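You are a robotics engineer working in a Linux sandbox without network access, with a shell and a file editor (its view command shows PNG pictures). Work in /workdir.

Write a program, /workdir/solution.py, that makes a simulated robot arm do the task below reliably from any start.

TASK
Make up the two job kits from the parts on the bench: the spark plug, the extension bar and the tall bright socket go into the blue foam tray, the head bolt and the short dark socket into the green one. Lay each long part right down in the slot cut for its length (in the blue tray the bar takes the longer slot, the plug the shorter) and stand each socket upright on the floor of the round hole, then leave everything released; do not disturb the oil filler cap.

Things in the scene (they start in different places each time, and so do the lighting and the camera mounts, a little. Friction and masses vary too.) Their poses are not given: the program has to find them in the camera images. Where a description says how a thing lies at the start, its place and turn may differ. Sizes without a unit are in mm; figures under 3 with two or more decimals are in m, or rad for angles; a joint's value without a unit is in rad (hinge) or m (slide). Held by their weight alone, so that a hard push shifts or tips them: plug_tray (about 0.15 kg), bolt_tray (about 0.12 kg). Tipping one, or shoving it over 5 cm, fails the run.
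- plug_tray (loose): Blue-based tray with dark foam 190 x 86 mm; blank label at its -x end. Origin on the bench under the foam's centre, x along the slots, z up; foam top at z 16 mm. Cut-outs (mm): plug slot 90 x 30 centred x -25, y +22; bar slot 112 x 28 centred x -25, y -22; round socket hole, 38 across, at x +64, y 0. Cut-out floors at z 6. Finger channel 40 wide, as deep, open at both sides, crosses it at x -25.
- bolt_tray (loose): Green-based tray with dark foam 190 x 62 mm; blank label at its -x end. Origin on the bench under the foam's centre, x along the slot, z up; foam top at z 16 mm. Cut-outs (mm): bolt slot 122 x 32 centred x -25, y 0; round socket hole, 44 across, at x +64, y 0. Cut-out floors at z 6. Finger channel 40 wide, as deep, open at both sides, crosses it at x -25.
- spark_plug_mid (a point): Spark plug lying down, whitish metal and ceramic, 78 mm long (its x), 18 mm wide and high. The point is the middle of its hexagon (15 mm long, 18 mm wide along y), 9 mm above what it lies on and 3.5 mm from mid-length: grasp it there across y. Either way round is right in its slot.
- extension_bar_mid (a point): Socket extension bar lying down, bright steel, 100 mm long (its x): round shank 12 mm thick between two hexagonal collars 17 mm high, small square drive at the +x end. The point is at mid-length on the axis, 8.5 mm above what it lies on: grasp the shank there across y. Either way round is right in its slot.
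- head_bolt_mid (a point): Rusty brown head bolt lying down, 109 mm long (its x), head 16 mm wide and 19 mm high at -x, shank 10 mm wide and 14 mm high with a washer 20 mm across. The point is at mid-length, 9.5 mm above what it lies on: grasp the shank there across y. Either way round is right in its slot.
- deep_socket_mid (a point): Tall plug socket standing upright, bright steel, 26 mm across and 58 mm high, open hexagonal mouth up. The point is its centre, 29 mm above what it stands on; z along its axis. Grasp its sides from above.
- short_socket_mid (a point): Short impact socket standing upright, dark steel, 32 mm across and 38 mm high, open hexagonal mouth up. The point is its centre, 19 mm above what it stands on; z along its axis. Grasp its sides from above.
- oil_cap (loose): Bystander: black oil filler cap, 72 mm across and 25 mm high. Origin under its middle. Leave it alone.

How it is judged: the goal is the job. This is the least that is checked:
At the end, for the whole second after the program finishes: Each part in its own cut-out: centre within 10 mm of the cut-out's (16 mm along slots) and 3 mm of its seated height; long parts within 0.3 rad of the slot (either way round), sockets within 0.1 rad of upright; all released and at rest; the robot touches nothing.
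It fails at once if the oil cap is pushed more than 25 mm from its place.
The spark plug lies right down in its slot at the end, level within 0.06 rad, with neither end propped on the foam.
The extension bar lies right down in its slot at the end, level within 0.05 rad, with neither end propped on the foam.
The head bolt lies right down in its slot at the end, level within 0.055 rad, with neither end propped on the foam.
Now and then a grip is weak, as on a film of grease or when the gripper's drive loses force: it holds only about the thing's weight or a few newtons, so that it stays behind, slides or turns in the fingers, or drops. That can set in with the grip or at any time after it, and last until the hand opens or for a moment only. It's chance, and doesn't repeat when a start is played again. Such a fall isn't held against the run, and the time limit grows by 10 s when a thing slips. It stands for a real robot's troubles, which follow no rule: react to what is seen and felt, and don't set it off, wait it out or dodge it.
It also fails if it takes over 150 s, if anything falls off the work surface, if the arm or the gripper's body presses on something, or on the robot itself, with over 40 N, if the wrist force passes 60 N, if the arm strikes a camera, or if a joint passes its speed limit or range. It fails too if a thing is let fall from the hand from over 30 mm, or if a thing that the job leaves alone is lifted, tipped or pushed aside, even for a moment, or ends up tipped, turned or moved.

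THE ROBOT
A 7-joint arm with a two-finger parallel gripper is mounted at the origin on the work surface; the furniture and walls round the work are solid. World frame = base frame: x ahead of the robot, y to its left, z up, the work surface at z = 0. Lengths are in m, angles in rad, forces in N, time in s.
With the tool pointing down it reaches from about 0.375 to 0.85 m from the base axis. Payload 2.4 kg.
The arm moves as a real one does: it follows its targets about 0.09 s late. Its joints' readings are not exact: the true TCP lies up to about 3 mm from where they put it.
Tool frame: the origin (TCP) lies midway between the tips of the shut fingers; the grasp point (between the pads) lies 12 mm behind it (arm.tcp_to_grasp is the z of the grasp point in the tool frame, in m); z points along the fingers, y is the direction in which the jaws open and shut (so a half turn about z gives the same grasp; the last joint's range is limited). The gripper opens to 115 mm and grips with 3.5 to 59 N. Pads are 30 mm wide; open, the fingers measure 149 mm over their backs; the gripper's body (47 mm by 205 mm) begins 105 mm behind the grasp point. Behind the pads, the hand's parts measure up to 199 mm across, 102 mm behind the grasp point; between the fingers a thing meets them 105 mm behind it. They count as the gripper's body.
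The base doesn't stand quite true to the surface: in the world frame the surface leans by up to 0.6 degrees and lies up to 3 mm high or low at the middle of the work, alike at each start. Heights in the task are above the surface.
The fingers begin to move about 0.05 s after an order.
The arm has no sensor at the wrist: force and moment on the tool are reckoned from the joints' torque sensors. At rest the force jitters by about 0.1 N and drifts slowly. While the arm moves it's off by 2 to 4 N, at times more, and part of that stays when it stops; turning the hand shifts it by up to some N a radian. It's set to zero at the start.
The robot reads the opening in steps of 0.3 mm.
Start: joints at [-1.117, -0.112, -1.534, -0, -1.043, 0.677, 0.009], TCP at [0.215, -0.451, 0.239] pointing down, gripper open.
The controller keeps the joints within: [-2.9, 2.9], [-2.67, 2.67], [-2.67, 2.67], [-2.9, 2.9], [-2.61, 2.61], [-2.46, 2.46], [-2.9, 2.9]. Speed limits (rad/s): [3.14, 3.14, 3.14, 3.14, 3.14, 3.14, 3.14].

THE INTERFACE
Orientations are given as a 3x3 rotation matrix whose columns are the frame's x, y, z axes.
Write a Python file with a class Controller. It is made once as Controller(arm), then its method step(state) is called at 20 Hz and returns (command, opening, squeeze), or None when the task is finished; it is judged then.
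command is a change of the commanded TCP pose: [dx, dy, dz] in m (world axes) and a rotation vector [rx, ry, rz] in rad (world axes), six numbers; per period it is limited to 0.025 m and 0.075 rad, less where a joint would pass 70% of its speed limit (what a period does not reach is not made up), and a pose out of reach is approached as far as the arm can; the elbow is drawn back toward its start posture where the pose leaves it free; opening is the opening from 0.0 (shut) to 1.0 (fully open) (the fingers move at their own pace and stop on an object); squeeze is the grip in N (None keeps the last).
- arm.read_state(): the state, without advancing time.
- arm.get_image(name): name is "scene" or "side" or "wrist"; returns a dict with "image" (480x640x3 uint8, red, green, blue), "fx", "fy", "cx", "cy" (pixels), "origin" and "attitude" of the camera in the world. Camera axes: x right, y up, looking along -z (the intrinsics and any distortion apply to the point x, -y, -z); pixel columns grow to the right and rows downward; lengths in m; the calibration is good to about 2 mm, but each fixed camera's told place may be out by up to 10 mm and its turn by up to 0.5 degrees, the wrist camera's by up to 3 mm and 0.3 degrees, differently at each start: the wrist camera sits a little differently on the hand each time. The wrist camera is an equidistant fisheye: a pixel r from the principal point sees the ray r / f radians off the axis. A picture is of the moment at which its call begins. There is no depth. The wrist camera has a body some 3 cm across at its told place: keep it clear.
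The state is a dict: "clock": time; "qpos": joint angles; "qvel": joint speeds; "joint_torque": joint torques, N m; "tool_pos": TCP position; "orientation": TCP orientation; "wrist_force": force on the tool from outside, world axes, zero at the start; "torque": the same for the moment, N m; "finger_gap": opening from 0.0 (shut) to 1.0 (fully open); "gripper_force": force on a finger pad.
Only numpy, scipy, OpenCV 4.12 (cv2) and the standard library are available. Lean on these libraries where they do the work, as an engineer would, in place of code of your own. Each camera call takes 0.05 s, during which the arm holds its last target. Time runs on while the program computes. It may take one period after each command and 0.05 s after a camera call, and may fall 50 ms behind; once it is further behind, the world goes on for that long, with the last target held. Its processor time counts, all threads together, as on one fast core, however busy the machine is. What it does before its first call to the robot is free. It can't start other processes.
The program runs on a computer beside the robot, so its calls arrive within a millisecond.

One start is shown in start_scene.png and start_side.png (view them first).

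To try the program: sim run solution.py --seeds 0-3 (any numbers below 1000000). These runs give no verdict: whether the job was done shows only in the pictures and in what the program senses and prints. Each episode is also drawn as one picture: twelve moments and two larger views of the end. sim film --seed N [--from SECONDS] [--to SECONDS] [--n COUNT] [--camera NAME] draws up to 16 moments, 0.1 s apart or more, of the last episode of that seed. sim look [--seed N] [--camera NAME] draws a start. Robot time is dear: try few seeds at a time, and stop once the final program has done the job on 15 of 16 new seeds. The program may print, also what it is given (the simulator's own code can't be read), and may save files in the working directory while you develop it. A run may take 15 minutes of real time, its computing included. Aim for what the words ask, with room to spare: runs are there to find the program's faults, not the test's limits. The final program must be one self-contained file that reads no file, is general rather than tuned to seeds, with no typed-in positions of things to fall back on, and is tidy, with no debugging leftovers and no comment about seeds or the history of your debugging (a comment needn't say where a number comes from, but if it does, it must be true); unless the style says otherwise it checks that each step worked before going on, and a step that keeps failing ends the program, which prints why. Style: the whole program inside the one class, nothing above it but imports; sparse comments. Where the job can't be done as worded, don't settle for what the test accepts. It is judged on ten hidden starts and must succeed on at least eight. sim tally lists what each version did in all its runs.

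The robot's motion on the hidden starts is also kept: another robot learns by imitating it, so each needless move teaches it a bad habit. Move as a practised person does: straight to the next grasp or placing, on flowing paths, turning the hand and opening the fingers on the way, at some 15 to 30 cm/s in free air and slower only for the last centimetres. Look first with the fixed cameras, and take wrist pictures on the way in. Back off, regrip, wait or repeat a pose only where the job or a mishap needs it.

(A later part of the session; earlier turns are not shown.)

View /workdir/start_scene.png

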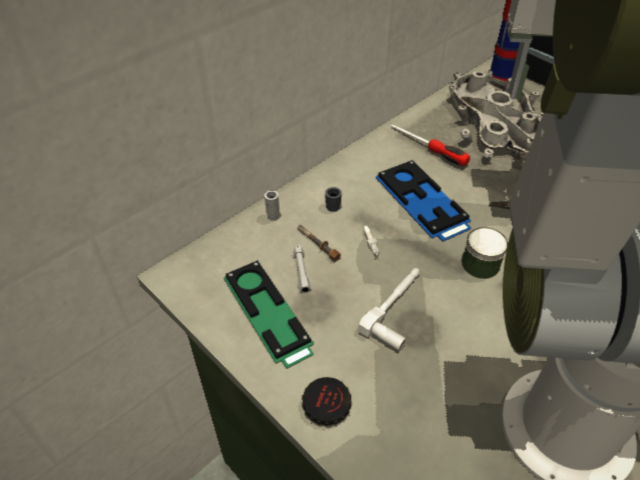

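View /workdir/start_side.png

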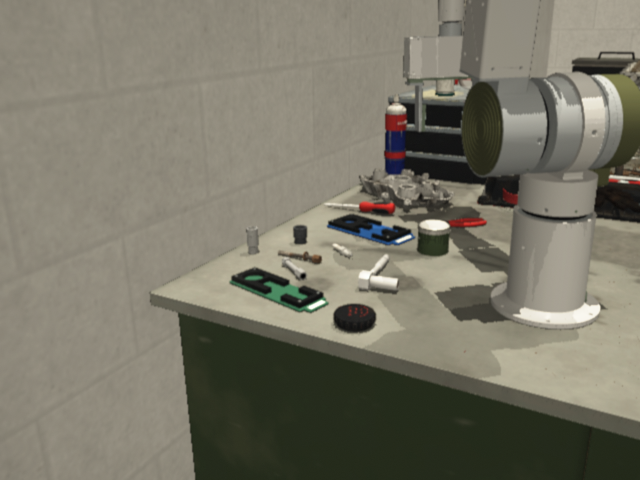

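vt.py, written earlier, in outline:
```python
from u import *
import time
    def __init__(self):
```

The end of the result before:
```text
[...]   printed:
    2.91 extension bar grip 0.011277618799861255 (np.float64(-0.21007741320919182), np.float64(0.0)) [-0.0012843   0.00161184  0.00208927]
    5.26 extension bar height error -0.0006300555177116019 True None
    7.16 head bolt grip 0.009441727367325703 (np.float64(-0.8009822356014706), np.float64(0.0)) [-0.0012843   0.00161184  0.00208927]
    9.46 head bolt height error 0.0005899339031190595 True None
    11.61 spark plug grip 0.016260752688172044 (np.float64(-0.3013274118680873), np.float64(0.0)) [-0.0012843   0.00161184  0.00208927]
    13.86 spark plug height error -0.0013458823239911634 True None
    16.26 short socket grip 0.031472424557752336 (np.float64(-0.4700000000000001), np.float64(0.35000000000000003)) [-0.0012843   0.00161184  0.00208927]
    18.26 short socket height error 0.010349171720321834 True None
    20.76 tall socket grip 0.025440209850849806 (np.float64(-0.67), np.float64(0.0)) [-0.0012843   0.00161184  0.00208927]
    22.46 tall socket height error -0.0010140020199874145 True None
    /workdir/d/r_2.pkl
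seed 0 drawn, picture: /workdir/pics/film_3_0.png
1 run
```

View /workdir/pics/film_3_0.png

```bash
cd /workdir; cat > show.py <<'E'
import sys
from vt import *
def load(n): return pickle.load(open(f'd/r_{n}.pkl','rb'))
def view(C,c):
    C.camera_shift=c['shift']; return C.make_view(c['name'],c,c['st'])
def table(L,a,b):
    for s in L:
        if a<=s['clock']<=b: print(f"{s['clock']:.2f}",(s['tool_pos']*1000).round(1),((s['tool_pos']-s['ref'])*1000).round(1),(s['trim']*1000).round(1),s['wrist_force'].round(1),f"g{s['finger_gap']*115:.1f} f{s['gripper_force']:.1f} cpu{s['cpu']*1000:.0f}")
def sheet(P,F,ids,out='m.png',cols=4):
    C=Controller(); I=[]
    for i in ids:
        last={n:r for j,n,_,_,r in F if j==i}
        im=draw(C,view(C,P[i]),[(n,r[0]) for n,r in last.items() if n!='pads'],1)[:400].copy()
        cv2.putText(im,f"{i} t={P[i]['st']['clock']:.1f}",(5,392),0,.6,(255,255,0),2); I.append(im)
    while len(I)%cols: I.append(I[0]*0)
    save(out,np.vstack([np.hstack(I[k:k+cols]) for k in range(0,len(I),cols)]))
if __name__=='__main__':
    P,L,F,poses=load(sys.argv[1])
    if len(sys.argv)>2 and sys.argv[2]=='t': table(L,float(sys.argv[3]),float(sys.argv[4]))
    else:
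        ids=range(int(sys.argv[2]),min(int(sys.argv[3]),len(P))) if len(sys.argv)>2 else range(2,len(P))
        for j,n,p,sp,r in F:
            if j in ids: print(j,n,(r[0][:3]*1000).round(1),r[0][3:].round(3),((r[0]-p)[:3]*1000).round(1),round(r[1],2),round(r[2],2))
        sheet(P,F,ids)
E
python3 show.py 2; python3 show.py 2 t 1.5 5.6;  python3 show.py 2 t 15.5 18.6
```

View /workdir/m.png

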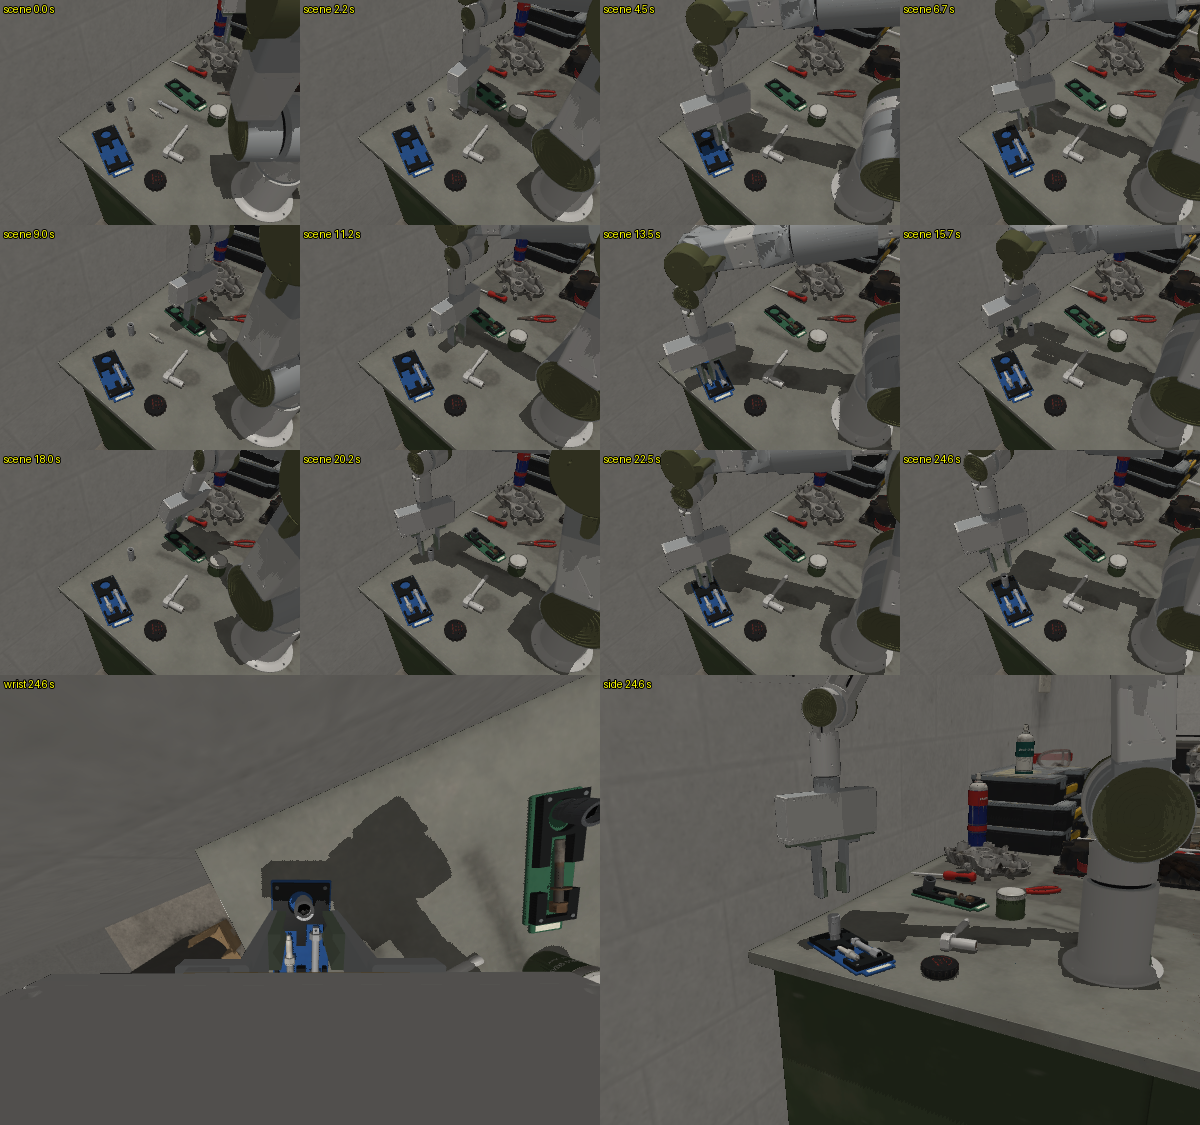

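```text
2 green [ 381.5 -319.5    0. ] [5.828 0.   ] [7.6 3.8 0. ] 0.64 0.95
2 green [ 381.5 -319.3   -1.3] [5.827 0.   ] [ 0.   0.1 -1.3] 0.64 0.95
2 extension bar [ 415.1 -213.6    7.5] [6.086 0.   ] [5.5 7.7 0. ] 0.7 1.0
2 spark plug [ 440.9 -159.     9. ] [5.982 0.   ] [7.2 8.2 0. ] 0.55 1.0
2 tall socket [ 547.3 -139.5   29. ] [0.    1.571] [7.  9.2 0. ] 0.63 1.0
2 head bolt [507.2 -51.2   9.5] [5.482 0.   ] [6.6 6.1 0. ] 0.74 1.0
2 short socket [623.1 -98.2  19. ] [0.    1.571] [ 7.4 10.7  0. ] 0.61 1.0
2 blue [513.6  67.9   0. ] [5.59 0.  ] [ 5.8 11.3  0. ] 0.73 0.7
3 extension bar [ 413.9 -215.4    7.6] [6.083 0.   ] [-1.2 -1.8  0. ] 0.69 0.8
4 blue [510.9  61.4   0. ] [5.608 0.   ] [-2.6 -6.5  0. ] 0.61 0.76
4 blue [510.8  61.1   1.2] [5.609 0.   ] [-0.1 -0.2  1.2] 0.61 0.76
6 head bolt [506.1 -54.5  10. ] [5.487 0.   ] [-1.1 -3.2  0. ] 0.67 0.95
7 green [ 381.4 -320.2   -1.3] [5.824 0.   ] [-0.1 -0.8  0. ] 0.56 0.74
7 green [ 381.3 -320.3   -1.6] [5.826 0.   ] [-0.1 -0.1 -0.3] 0.55 0.75
9 spark plug [ 438.5 -161.1    8.6] [5.967 0.   ] [-2.4 -2.1  0. ] 0.48 1.0
10 blue [508.9  60.2   1.2] [5.629 0.   ] [-1.9 -0.9  0. ] 0.64 0.77
10 blue [509.   60.1   2.3] [5.63 0.  ] [ 0.1 -0.   1.1] 0.64 0.78
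12 short socket [ 620.1 -103.9   20.2] [0.    1.571] [-3.  -5.7  0. ] 0.63 0.92
13 green [ 381.3 -320.3   -1.6] [5.826 0.   ] [0. 0. 0.] 0.0 0.23
15 tall socket [ 544.3 -141.9   29.6] [0.    1.571] [-3.  -2.4  0. ] 0.58 0.53
16 blue [511.8  64.5   2.3] [5.628 0.   ] [2.7 4.4 0. ] 0.39 0.41
1.51 [ 340.  -301.6  160.2] [-26.8 -30.6  28.4] [ 0.6  0.5 -3.5] [-10.8  -5.8   0.6] g36.2 f0.0 cpu18
1.56 [ 354.  -291.5  153. ] [-21.2 -30.6  31. ] [ 0.6  0.5 -3.5] [-2.   0.2  1.4] g36.2 f0.0 cpu4
1.61 [ 363.1 -280.7  142.8] [-19.7 -28.9  30.6] [ 0.6  0.5 -3.5] [-2.7 -0.8 -0.7] g35.9 f0.0 cpu2
1.66 [ 369.8 -270.   132.3] [-19.9 -26.3  29.7] [ 0.6  0.5 -3.5] [-5.5 -0.3 -1.6] g35.9 f0.0 cpu7
1.71 [ 378.8 -259.   122.4] [-17.  -22.6  29.4] [ 0.6  0.5 -3.5] [-3.8  0.2 -0.2] g35.9 f0.0 cpu3
1.76 [ 386.4 -250.9  112.8] [-17.1 -23.6  33.9] [ 0.6  0.5 -3.5] [-4.1 -0.3 -1.2] g35.9 f0.0 cpu4
1.81 [ 393.2 -243.1  103.1] [-15.7 -22.   37.7] [ 0.6  0.5 -3.5] [-4.4 -1.6  0.6] g35.9 f0.0 cpu11
1.91 [ 404.3 -227.9   82.4] [-7.2 -9.7 25.5] [ 0.6  0.5 -3.5] [-1.2  1.9 -2.9] g35.9 f0.0 cpu0
1.96 [ 405.  -225.9   75.4] [-8.2 -9.7 26.7] [ 0.6  0.5 -3.5] [-9.5 -1.8  1.3] g35.9 f0.0 cpu0
2.01 [ 413.6 -223.    66.8] [-0.4 -7.7 25.9] [ 0.6  0.5 -3.5] [-2.5 -0.6  0.7] g35.9 f0.0 cpu0
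2.06 [ 415.6 -219.8   56.5] [ 1.6 -4.5 22.8] [ 0.6  0.5 -3.5] [-3.3 -0.3 -0.7] g35.9 f0.0 cpu0
2.11 [ 414.1 -217.8   46.8] [ 0.1 -2.4 19.7] [ 0.6  0.5 -3.5] [-5.3 -0.5 -1.4] g35.9 f0.0 cpu0
2.16 [ 414.1 -216.5   38.2] [ 0.1 -1.1 17.1] [ 0.6  0.5 -3.5] [-4.   0.8 -1.2] g35.9 f0.0 cpu0
2.21 [ 414.2 -217.    31. ] [ 0.3 -1.5 15.1] [ 0.5  0.5 -3.5] [-5.9  0.4  0.1] g35.9 f0.0 cpu0
2.26 [ 414.5 -217.4   24.6] [ 0.5 -1.9 13.3] [ 0.4  0.9 -3.5] [-5.9 -1.1  0.3] g35.9 f0.0 cpu0
2.31 [ 414.8 -216.8   18.8] [ 0.9 -1.4 11.2] [ 0.2  1.2 -3.5] [-4.4  0.2  0.5] g35.9 f0.0 cpu1
2.36 [ 414.5 -216.7   13.8] [ 0.6 -1.2  8.9] [ 0.1  1.5 -3.5] [-4.8 -1.1 -1.3] g35.9 f0.0 cpu0
2.41 [ 414.2 -216.6    9.5] [ 0.3 -1.1  6.5] [ 0.1  1.7 -3.5] [-5.2 -0.9 -1.1] g35.9 f0.0 cpu0
2.46 [ 414.1 -216.3    6. ] [ 0.2 -0.8  3.9] [ 0.   1.9 -3.5] [-4.6 -0.7 -0.3] g35.9 f0.0 cpu0
2.51 [ 414.1 -215.9    3.5] [ 0.2 -0.5  1.5] [-0.   2.  -3.5] [-4.5 -1.6 -1. ] g35.9 f0.0 cpu0
2.56 [ 414.1 -215.6    2. ] [ 0.2 -0.1 -0.1] [-0.   2.  -3.5] [-4.1 -1.2 -0.2] g35.9 f0.0 cpu0
2.61 [ 414.2 -215.3    1.4] [ 0.3  0.2 -0.6] [-0.   2.  -3.5] [-3.9 -1.2 -0.2] g35.9 f0.0 cpu0
2.66 [ 414.6 -215.2    1.6] [ 0.7  0.2 -0.5] [-0.   2.  -3.5] [-4.  -1.2 -0. ] g33.3 f0.0 cpu0
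2.71 [ 415.  -215.3    1.8] [ 1.1  0.1 -0.3] [-0.   2.  -3.5] [-4.1 -1.3 -0.2] g28.3 f0.0 cpu0
2.76 [ 414.9 -215.2    1.6] [ 1.   0.2 -0.4] [-0.   2.  -3.5] [-4.1 -1.3 -0.4] g22.6 f0.0 cpu0
2.81 [ 414.7 -215.1    1.5] [ 0.8  0.4 -0.5] [-0.   2.  -3.5] [-4.5 -1.1 -0.5] g16.5 f0.0 cpu0
2.86 [ 415.  -215.2    1.6] [ 1.1  0.3 -0.4] [-0.   2.  -3.5] [-4.3 -1.1 -1.2] g11.3 f30.2 cpu0
2.91 [ 414.9 -215.1    1.6] [ 1.   0.3 -1.9] [-0.2  1.9 -3.5] [-4.1 -1.6 -1. ] g11.3 f30.0 cpu0
2.96 [ 414.9 -215.1    1.6] [ 1.   0.3 -5.6] [-0.4  1.8 -3.4] [-4.1 -1.2 -1.1] g11.3 f30.0 cpu0
3.01 [ 414.9 -215.1    1.6] [  1.    0.4 -11.2] [-0.6  1.8 -3.2] [-4.1 -1.2 -0.8] g11.3 f30.0 cpu0
3.06 [ 414.9 -215.     1.7] [  0.9   0.4 -17.7] [-0.8  1.7 -3.2] [-2.4 -1.6 -2.5] g11.3 f30.0 cpu0
3.11 [ 412.3 -213.7    3.6] [ -1.8   0.9 -22.9] [-0.5  1.3 -3.2] [-2.9 -1.2 -4.5] g11.3 f30.0 cpu0
3.16 [ 409.4 -212.2    8.8] [ -5.3   0.2 -24.8] [ 0.1  0.7 -3.2] [-5.7 -1.  -4.8] g11.3 f30.0 cpu0
3.21 [ 410.5 -212.6   16.8] [ -5.1  -4.  -23.1] [ 0.7  0.2 -3.2] [-5.8 -1.3 -3.7] g11.3 f30.0 cpu0
3.26 [ 414.  -213.2   26.1] [ -2.7  -9.6 -18.8] [ 0.8  0.1 -3.2] [-4.8 -1.1 -1.9] g11.3 f30.0 cpu0
3.31 [ 417.5 -212.1   34.9] [ -0.8 -14.7 -13. ] [ 0.3  0.1 -3.2] [-4.8 -2.3 -2.6] g11.3 f30.0 cpu0
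3.36 [ 419.8 -208.8   41.9] [ -0.2 -18.8  -6.6] [-0.3  0.1 -3.2] [-5.7 -3.3 -1.3] g11.3 f30.0 cpu0
3.41 [ 421.3 -203.6   46.7] [ -0.7 -22.   -1.8] [-0.9  0.1 -3.2] [-5.9 -2.  -1.3] g11.3 f30.0 cpu0
3.46 [ 422.7 -196.9   49.6] [ -1.5 -24.6   1.1] [-1.5  0.1 -3.2] [-6.5 -0.8 -0.7] g11.3 f30.0 cpu0
3.51 [ 425.5 -189.8   51.8] [ -1.1 -27.7   3.3] [-1.5  0.1 -3.2] [-4.9 -1.4 -1.3] g11.3 f30.0 cpu0
3.56 [ 427.8 -181.2   52.9] [ -1.4 -30.    4.4] [-1.5  0.1 -3.2] [-4.2 -2.9 -1.3] g11.3 f30.0 cpu0
3.61 [ 428.7 -170.9   52.6] [ -3.2 -31.1   4.1] [-1.5  0.1 -3.8] [-4.9 -2.9 -3.2] g11.3 f30.0 cpu0
3.66 [ 429.9 -160.    52.1] [ -4.8 -32.1   3.6] [-1.5  0.1 -4.4] [-4.5 -2.2 -2.1] g11.3 f30.0 cpu0
3.71 [ 432.3 -148.8   51.9] [ -5.5 -33.4   3.4] [-1.5  0.1 -5. ] [-4.5 -1.9 -1.6] g11.3 f30.0 cpu0
3.76 [ 435.4 -137.3   51.5] [ -5.3 -34.6   3. ] [-1.5  0.1 -5.6] [-4.3 -1.7 -1.3] g11.3 f30.0 cpu0
3.81 [ 438.4 -125.    50.9] [ -5.4 -35.2   2.4] [-1.5  0.1 -6. ] [-4.1 -2.6 -1.8] g11.3 f30.0 cpu0
3.86 [ 441.2 -112.3   50.3] [ -5.7 -35.6   1.7] [-1.5  0.1 -6.4] [-4.9 -2.3 -1. ] g11.3 f30.0 cpu0
3.91 [443.9 -99.3  49.7] [ -6.1 -35.7   1.2] [-1.5  0.1 -6.6] [-3.7 -1.  -2.2] g11.3 f30.0 cpu0
3.96 [446.6 -86.2  49.8] [ -6.5 -35.5   1.2] [-1.5  0.1 -6.9] [-4.9 -1.2 -1.3] g11.3 f30.0 cpu0
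4.01 [449.6 -73.   50. ] [ -6.6 -35.1   1.5] [-1.5  0.1 -7.2] [-3.2 -0.6 -1.1] g11.3 f30.0 cpu0
4.06 [451.4 -59.7  49.2] [ -7.8 -34.3   0.7] [-1.5  0.1 -7.3] [-3.6 -0.1 -0.7] g11.3 f30.0 cpu0
4.11 [452.6 -46.5  47.7] [ -9.4 -33.2  -0.8] [-1.5  0.1 -7.2] [-3.9 -1.3 -1.6] g11.3 f30.0 cpu0
4.16 [455.5 -33.7  47.1] [ -9.3 -32.1  -1.5] [-1.5  0.1 -6.9] [-4.1 -0.  -1.8] g11.3 f30.0 cpu0
4.21 [459.5 -21.3  47.2] [ -8.  -30.8  -1.4] [-1.5  0.1 -6.6] [-2.3 -0.3 -2.3] g11.3 f30.0 cpu0
4.26 [462.7  -9.3  47.5] [ -7.2 -29.2  -1. ] [-1.5  0.1 -6.4] [-1.8 -1.8 -2. ] g11.3 f30.0 cpu0
4.31 [465.2   2.1  47.8] [ -7.  -27.3  -0.7] [-1.5  0.1 -6.2] [-3.2 -1.  -3.2] g11.3 f30.0 cpu0
4.36 [467.7  13.   48. ] [ -6.6 -25.2   0. ] [-1.5  0.1 -6.1] [-3.8 -1.2 -3. ] g11.3 f30.0 cpu0
4.41 [470.1  23.2  48.2] [ -6.  -22.7   2.3] [-1.5  0.1 -6. ] [-3.9 -0.  -2.6] g11.3 f30.0 cpu0
4.46 [472.4  32.5  48.2] [ -5.9 -22.9   7.7] [-1.5  0.1 -6. ] [-2.3 -0.9 -0.5] g11.3 f30.0 cpu0
4.51 [475.   41.   47.4] [ -3.9 -18.3  13.4] [-1.5  0.1 -6. ] [-3.4 -1.4  0.1] g11.3 f30.0 cpu10
4.61 [477.9  55.9  41.2] [-1.  -4.3 11.2] [-1.5  0.1 -6. ] [-2.2  4.4 -1.5] g11.3 f30.0 cpu0
4.66 [475.9  56.7  38. ] [-2.9 -3.8 11.6] [-0.9  0.1 -6. ] [-6.2 -1.6 -0.5] g11.3 f30.0 cpu0
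4.71 [479.   59.1  34.4] [ 0.4 -0.9 11.1] [-0.9  0.1 -6. ] [-2.4  0.5  0.2] g11.3 f30.0 cpu0
4.76 [481.7  60.5  30.7] [3.2 1.  9.5] [-1.5  0.1 -6. ] [-1.8  0.8 -1.3] g11.3 f30.0 cpu0
4.81 [481.8  59.7  26.4] [3.4 0.4 6.5] [-2.1  0.1 -6. ] [-2.2  0.2 -0.5] g11.3 f30.0 cpu0
4.86 [479.6  59.2  22.2] [1.2 0.  3.5] [-2.3  0.1 -6. ] [-2.1 -0.8 -1.8] g11.3 f30.0 cpu1
4.91 [476.9  59.3  19.1] [-1.4  0.2  1.7] [-2.   0.1 -6. ] [-3.1  1.  -2. ] g11.3 f30.0 cpu0
4.96 [476.1  58.7  17.3] [-2.2 -0.3  1.5] [-1.5  0.2 -6. ] [-3.5  0.6 -2.1] g11.3 f30.0 cpu0
5.01 [477.1  58.7  16.3] [-1.1 -0.3  1.9] [-1.3  0.3 -6. ] [-3.5  0.8 -1.6] g11.3 f30.0 cpu1
5.06 [478.4  58.4  15.2] [ 0.1 -0.6  2.2] [-1.3  0.5 -6. ] [-2.5  0.5 -0.7] g11.3 f30.0 cpu1
5.11 [478.8  57.8  13.7] [ 0.6 -1.2  2.2] [-1.4  0.7 -5.7] [-3.4  0.3 -0.5] g11.3 f30.0 cpu0
5.16 [478.6  57.4  11.9] [ 0.3 -1.5  1.9] [-1.5  1.  -5.3] [-3.8 -0.4 -0.6] g11.3 f30.0 cpu0
5.21 [478.   57.6  10.2] [-0.3 -1.4  1.6] [-1.4  1.3 -4.9] [-3.8 -0.6  0.1] g11.3 f30.0 cpu0
5.26 [477.7  57.8   9.1] [-0.6 -1.2  0. ] [-1.4  1.3 -4.9] [-4.5 -0.9  6.8] g11.3 f30.0 cpu0
5.31 [478.3  58.    9.1] [ 0. -1. -0.] [-1.4  1.3 -4.9] [-4.9 -1.  10.5] g11.3 f30.0 cpu0
5.36 [478.9  58.2   8.5] [ 0.7 -0.7 -0.6] [-1.4  1.3 -4.9] [-3.6 -1.  29.6] g13.9 f16.7 cpu0
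5.41 [479.8  58.7   8.5] [ 1.5 -0.3 -1.8] [-1.7  1.4 -4.8] [-1.9  1.7 12.3] g18.9 f6.7 cpu7
5.51 [480.3  58.8   8.6] [ 2.1 -0.2 -5.1] [-2.1  1.4 -4.6] [-2.3 -0.9  5.5] g22.8 f3.1 cpu0
5.56 [480.4  58.9   8.6] [ 2.1 -0.  -9.9] [-2.6  1.4 -4.1] [-2.1 -0.2  4.1] g23.1 f2.1 cpu1
15.51 [621.8 -90.5  57.3] [-2.1 12.3  8.8] [ 0.2  3.2 -7. ] [-3.7 -1.6 -1.4] g56.1 f0.0 cpu0
15.56 [623.4 -93.2  54.6] [-0.4 11.  11.3] [ 0.2  3.2 -7. ] [-4.2  1.2 -0.7] g56.1 f0.0 cpu0
15.61 [626.5 -98.3  50.8] [ 2.9  6.4 13. ] [ 0.2  3.2 -7. ] [-0.9  0.8  0.6] g56.1 f0.0 cpu0
15.66 [ 625.6 -102.5   44.7] [ 2.2  2.5 12.2] [ 0.2  3.2 -7. ] [-1.1 -1.  -1.5] g56.1 f0.0 cpu0
15.71 [ 623.7 -103.2   37.6] [0.4 2.  9.9] [ 0.2  3.2 -7. ] [-1.8  0.7  0.1] g56.1 f0.0 cpu0
15.76 [ 622.9 -103.1   31.1] [-0.3  2.1  7.3] [ 0.3  3.2 -7. ] [-2.6  0.8 -1.7] g56.1 f0.0 cpu0
15.81 [ 622.9 -103.4   25.7] [-0.3  2.   4.3] [ 0.4  3.2 -7. ] [-3.8 -0.2 -1.7] g56.1 f0.0 cpu0
15.86 [ 623.  -103.5   21.2] [-0.1  1.9  0.4] [ 0.5  2.8 -7. ] [-4.5  0.3 -0.9] g56.1 f0.0 cpu0
15.91 [ 622.9 -103.8   17.6] [-0.2  1.6 -3.1] [ 0.5  2.8 -7. ] [-4.2  1.2 -1.4] g56.1 f0.0 cpu0
15.96 [ 622.4 -104.3   15.4] [-0.7  1.  -5.3] [ 0.5  2.8 -7. ] [-3.5  1.  -1.6] g56.1 f0.0 cpu1
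16.01 [ 622.5 -104.5   15. ] [-0.7  0.9 -5.7] [ 0.5  2.8 -7. ] [-4.   1.5 -1.4] g53.2 f0.0 cpu0
16.06 [ 623.7 -104.5   16. ] [ 0.5  0.9 -4.8] [ 0.5  2.8 -7. ] [-3.7  1.  -1.6] g48.3 f0.0 cpu0
16.11 [ 624.8 -104.6   16.6] [ 1.7  0.7 -4.1] [ 0.5  2.8 -7. ] [-3.4  0.9 -1.4] g42.5 f0.0 cpu0
16.16 [ 624.2 -104.6   16.1] [ 1.   0.8 -4.7] [ 0.5  2.8 -7. ] [-3.8  0.9 -2.2] g36.5 f0.0 cpu0
16.21 [ 623.7 -104.6   15.7] [ 0.5  0.8 -5.1] [ 0.5  2.8 -7. ] [-3.4  0.5 -3.2] g31.5 f30.1 cpu0
16.26 [ 624.  -104.6   15.9] [ 0.8  0.8 -6.3] [ 0.3  2.6 -6.4] [-3.3  0.5 -2.8] g31.5 f30.0 cpu0
16.31 [ 624.  -104.5   15.9] [  0.8   0.9 -10.1] [ 0.1  2.5 -5.8] [-3.5  0.4 -2.9] g31.5 f30.0 cpu0
16.36 [ 623.8 -104.6   15.7] [  0.6   0.8 -16. ] [ 0.   2.3 -5.2] [-3.6  0.3 -3. ] g31.5 f30.0 cpu0
16.41 [ 623.2 -104.6   16.3] [  0.5   1.4 -22.6] [ 0.   2.2 -5.2] [-1.7  0.6 -5. ] g31.5 f30.0 cpu0
16.46 [ 620.3 -105.    19. ] [ -1.    2.9 -28. ] [ 0.6  2.1 -5.2] [-2.2  0.3 -5.7] g31.5 f30.0 cpu0
16.51 [ 618.4 -105.6   25. ] [ -0.7   5.2 -30.5] [ 1.2  2.1 -5.2] [-3.2  0.4 -6.9] g31.5 f30.0 cpu0
16.56 [ 619.8 -106.    34.4] [  3.7   9.  -29.6] [ 1.6  1.9 -5.2] [-3.3  0.7 -5.5] g31.5 f30.0 cpu0
16.61 [ 621.9 -107.6   45.6] [  9.6  12.4 -26.3] [ 1.4  1.9 -5.2] [-2.3  1.9 -4.6] g31.5 f30.0 cpu0
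16.66 [ 622.  -111.2   56.5] [ 14.1  14.7 -22.3] [ 1.4  1.9 -5.2] [-2.6  0.9 -3.8] g31.5 f30.0 cpu1
16.71 [ 619.7 -115.9   65.9] [ 16.7  16.8 -18.2] [ 1.4  1.9 -5.2] [-2.2  1.6 -3.9] g31.5 f30.0 cpu0
16.76 [ 615.3 -121.2   73.7] [ 17.9  19.  -13.6] [ 1.4  1.9 -5.2] [-2.9  1.6 -4.9] g31.5 f30.0 cpu0
16.81 [ 611.  -127.6   80.8] [19.7 20.9 -7.2] [ 1.4  1.9 -5.2] [-2.9  1.  -4.7] g31.5 f30.0 cpu0
16.86 [ 608.  -135.    87.8] [23.2 22.3 -0.2] [ 1.4  1.9 -5.2] [-2.7  1.6 -2.8] g31.5 f30.0 cpu0
16.91 [ 605.  -143.4   93.1] [27.2 23.3  5.1] [ 1.4  1.9 -5.2] [-0.6 -0.4 -1.9] g31.5 f30.0 cpu0
16.96 [ 598.5 -152.    94.2] [27.9 24.5  6.2] [ 1.4  1.9 -5.2] [-2.2 -0.5 -2.1] g31.5 f30.0 cpu0
17.01 [ 589.1 -160.8   92.5] [26.  25.9  4.5] [ 1.4  1.9 -5.2] [-2.5 -0.6 -2.3] g31.5 f30.0 cpu1
17.06 [ 580.  -170.    90.7] [24.7 27.1  2.7] [ 1.4  1.9 -5.8] [-2.5  1.9 -3.6] g31.5 f30.0 cpu0
17.11 [ 572.6 -180.    90.3] [25.2 27.8  2.3] [ 1.4  1.9 -6.2] [-2.8  0.8 -2.9] g31.5 f30.0 cpu0
17.16 [ 565.8 -190.7   90.7] [26.4 27.9  2.7] [ 1.4  1.9 -6.8] [-2.5  0.5 -3.6] g31.5 f30.0 cpu0
17.21 [ 558.4 -201.5   90.7] [27.1 28.   2.7] [ 1.4  1.9 -7.3] [-2.5  1.1 -2.9] g31.5 f30.0 cpu0
17.26 [ 550.1 -212.3   90.2] [26.8 28.1  2.1] [ 1.4  1.9 -7.8] [-2.3 -0.1 -4.1] g31.5 f30.0 cpu0
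17.31 [ 541.6 -223.2   89.4] [26.3 28.   1.4] [ 1.4  1.9 -8. ] [-4.   0.7 -2.9] g31.5 f30.0 cpu1
17.36 [ 533.3 -234.2   88.9] [25.9 27.7  0.9] [ 1.4  1.9 -8.2] [-3.   0.2 -3.7] g31.5 f30.0 cpu0
17.41 [ 525.3 -245.2   88.5] [25.5 27.   0.5] [ 1.4  1.9 -8.3] [-2.4 -0.8 -3.5] g31.5 f30.0 cpu0
17.46 [ 517.3 -256.1   88.3] [24.9 26.2  0.3] [ 1.4  1.9 -8.4] [-3.7 -0.9 -3.7] g31.5 f30.0 cpu0
17.51 [ 509.4 -266.8   88.2] [24.2 25.1  0.2] [ 1.4  1.9 -8.4] [-2.7 -1.2 -4.4] g31.5 f30.0 cpu1
17.56 [ 501.7 -277.2   88.1] [23.3 23.9  0.5] [ 1.4  1.9 -8.4] [-3.7  0.3 -5.1] g31.5 f30.0 cpu0
17.61 [ 494.2 -287.3   88.1] [22.3 22.5  2.8] [ 1.4  1.9 -8.4] [-3.6  1.2 -4.3] g31.5 f30.0 cpu0
17.66 [ 487.3 -297.1   88. ] [21.2 20.7  6.7] [ 1.4  1.9 -8.5] [-4.3 -0.2 -3.2] g31.5 f30.0 cpu0
17.71 [ 481.  -306.6   87.4] [20.3 18.5 11.3] [ 1.4  1.9 -8.6] [-2.8  1.6 -1.9] g31.5 f30.0 cpu0
17.76 [ 474.6 -315.2   85.6] [18.8 16.5 15.6] [ 1.4  1.9 -8.6] [-2.8  0.7 -2.2] g31.5 f30.0 cpu0
17.81 [ 468.2 -322.5   82.3] [18.4 17.3 22.5] [ 1.4  1.9 -8.6] [-3.9  1.5 -1.8] g31.5 f30.0 cpu0
17.86 [ 463.7 -330.1   77.7] [18.3 15.7 27.9] [ 1.4  1.9 -8.6] [-2.9  1.  -2.5] g31.5 f30.0 cpu3
17.96 [ 453.  -342.8   62.9] [ 9.6  5.6 19.1] [ 1.4  1.9 -8.6] [-4.8 -4.6 -3.4] g31.5 f30.0 cpu0
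18.01 [ 450.3 -343.1   56.9] [ 8.   6.8 18.7] [ 1.4  1.9 -8.6] [-2.7  4.2 -1.2] g31.5 f30.0 cpu0
18.06 [ 449.5 -349.1   51.2] [ 7.4  1.1 17.7] [ 1.4  1.9 -8.6] [-1.8 -0.2 -1.3] g31.5 f30.0 cpu0
18.11 [ 447.1 -352.9   44.4] [ 5.  -2.7 14.2] [ 1.4  1.9 -8.6] [-3.9 -2.3 -2.2] g31.5 f30.0 cpu0
18.16 [ 445.9 -352.1   37.3] [ 3.8 -1.9  8.7] [ 1.4  1.9 -8.6] [-2.7 -0.1 -3.3] g31.5 f30.0 cpu0
18.21 [ 444.6 -350.5   30.8] [ 2.5 -0.3  3.5] [ 1.4  1.9 -8.6] [-4.8 -0.5 -3.9] g31.5 f30.0 cpu0
18.26 [ 445.9 -351.5   29.5] [ 3.9 -1.3  0. ] [ 1.4  1.9 -8.6] [-7.5  0.9  5.8] g31.5 f30.0 cpu0
18.31 [ 448.9 -353.9   29.7] [ 6.8 -3.7  0.2] [ 1.4  1.9 -8.6] [-4.7  1.8 14.6] g31.5 f30.0 cpu0
18.36 [ 447.8 -353.5   28.5] [ 5.7 -3.3 -1. ] [ 1.4  1.9 -8.6] [-3.  -2.5 -0.7] g34.1 f0.0 cpu0
18.41 [ 445.8 -351.3   26. ] [ 3.7 -1.1 -4.9] [ 0.8  2.1 -8. ] [-3.5 -0.5 -2.5] g39.1 f0.2 cpu6
18.51 [ 446.3 -351.9   26.5] [ 4.2 -1.7 -8.2] [ 0.2  2.5 -7.4] [-2.8 -1.1 -0.3] g43.0 f0.0 cpu1
18.56 [ 446.3 -352.    26.5] [  4.2  -1.8 -13.7] [-0.4  2.8 -7.4] [-2.5 -1.7 -0.7] g43.3 f0.0 cpu0
```

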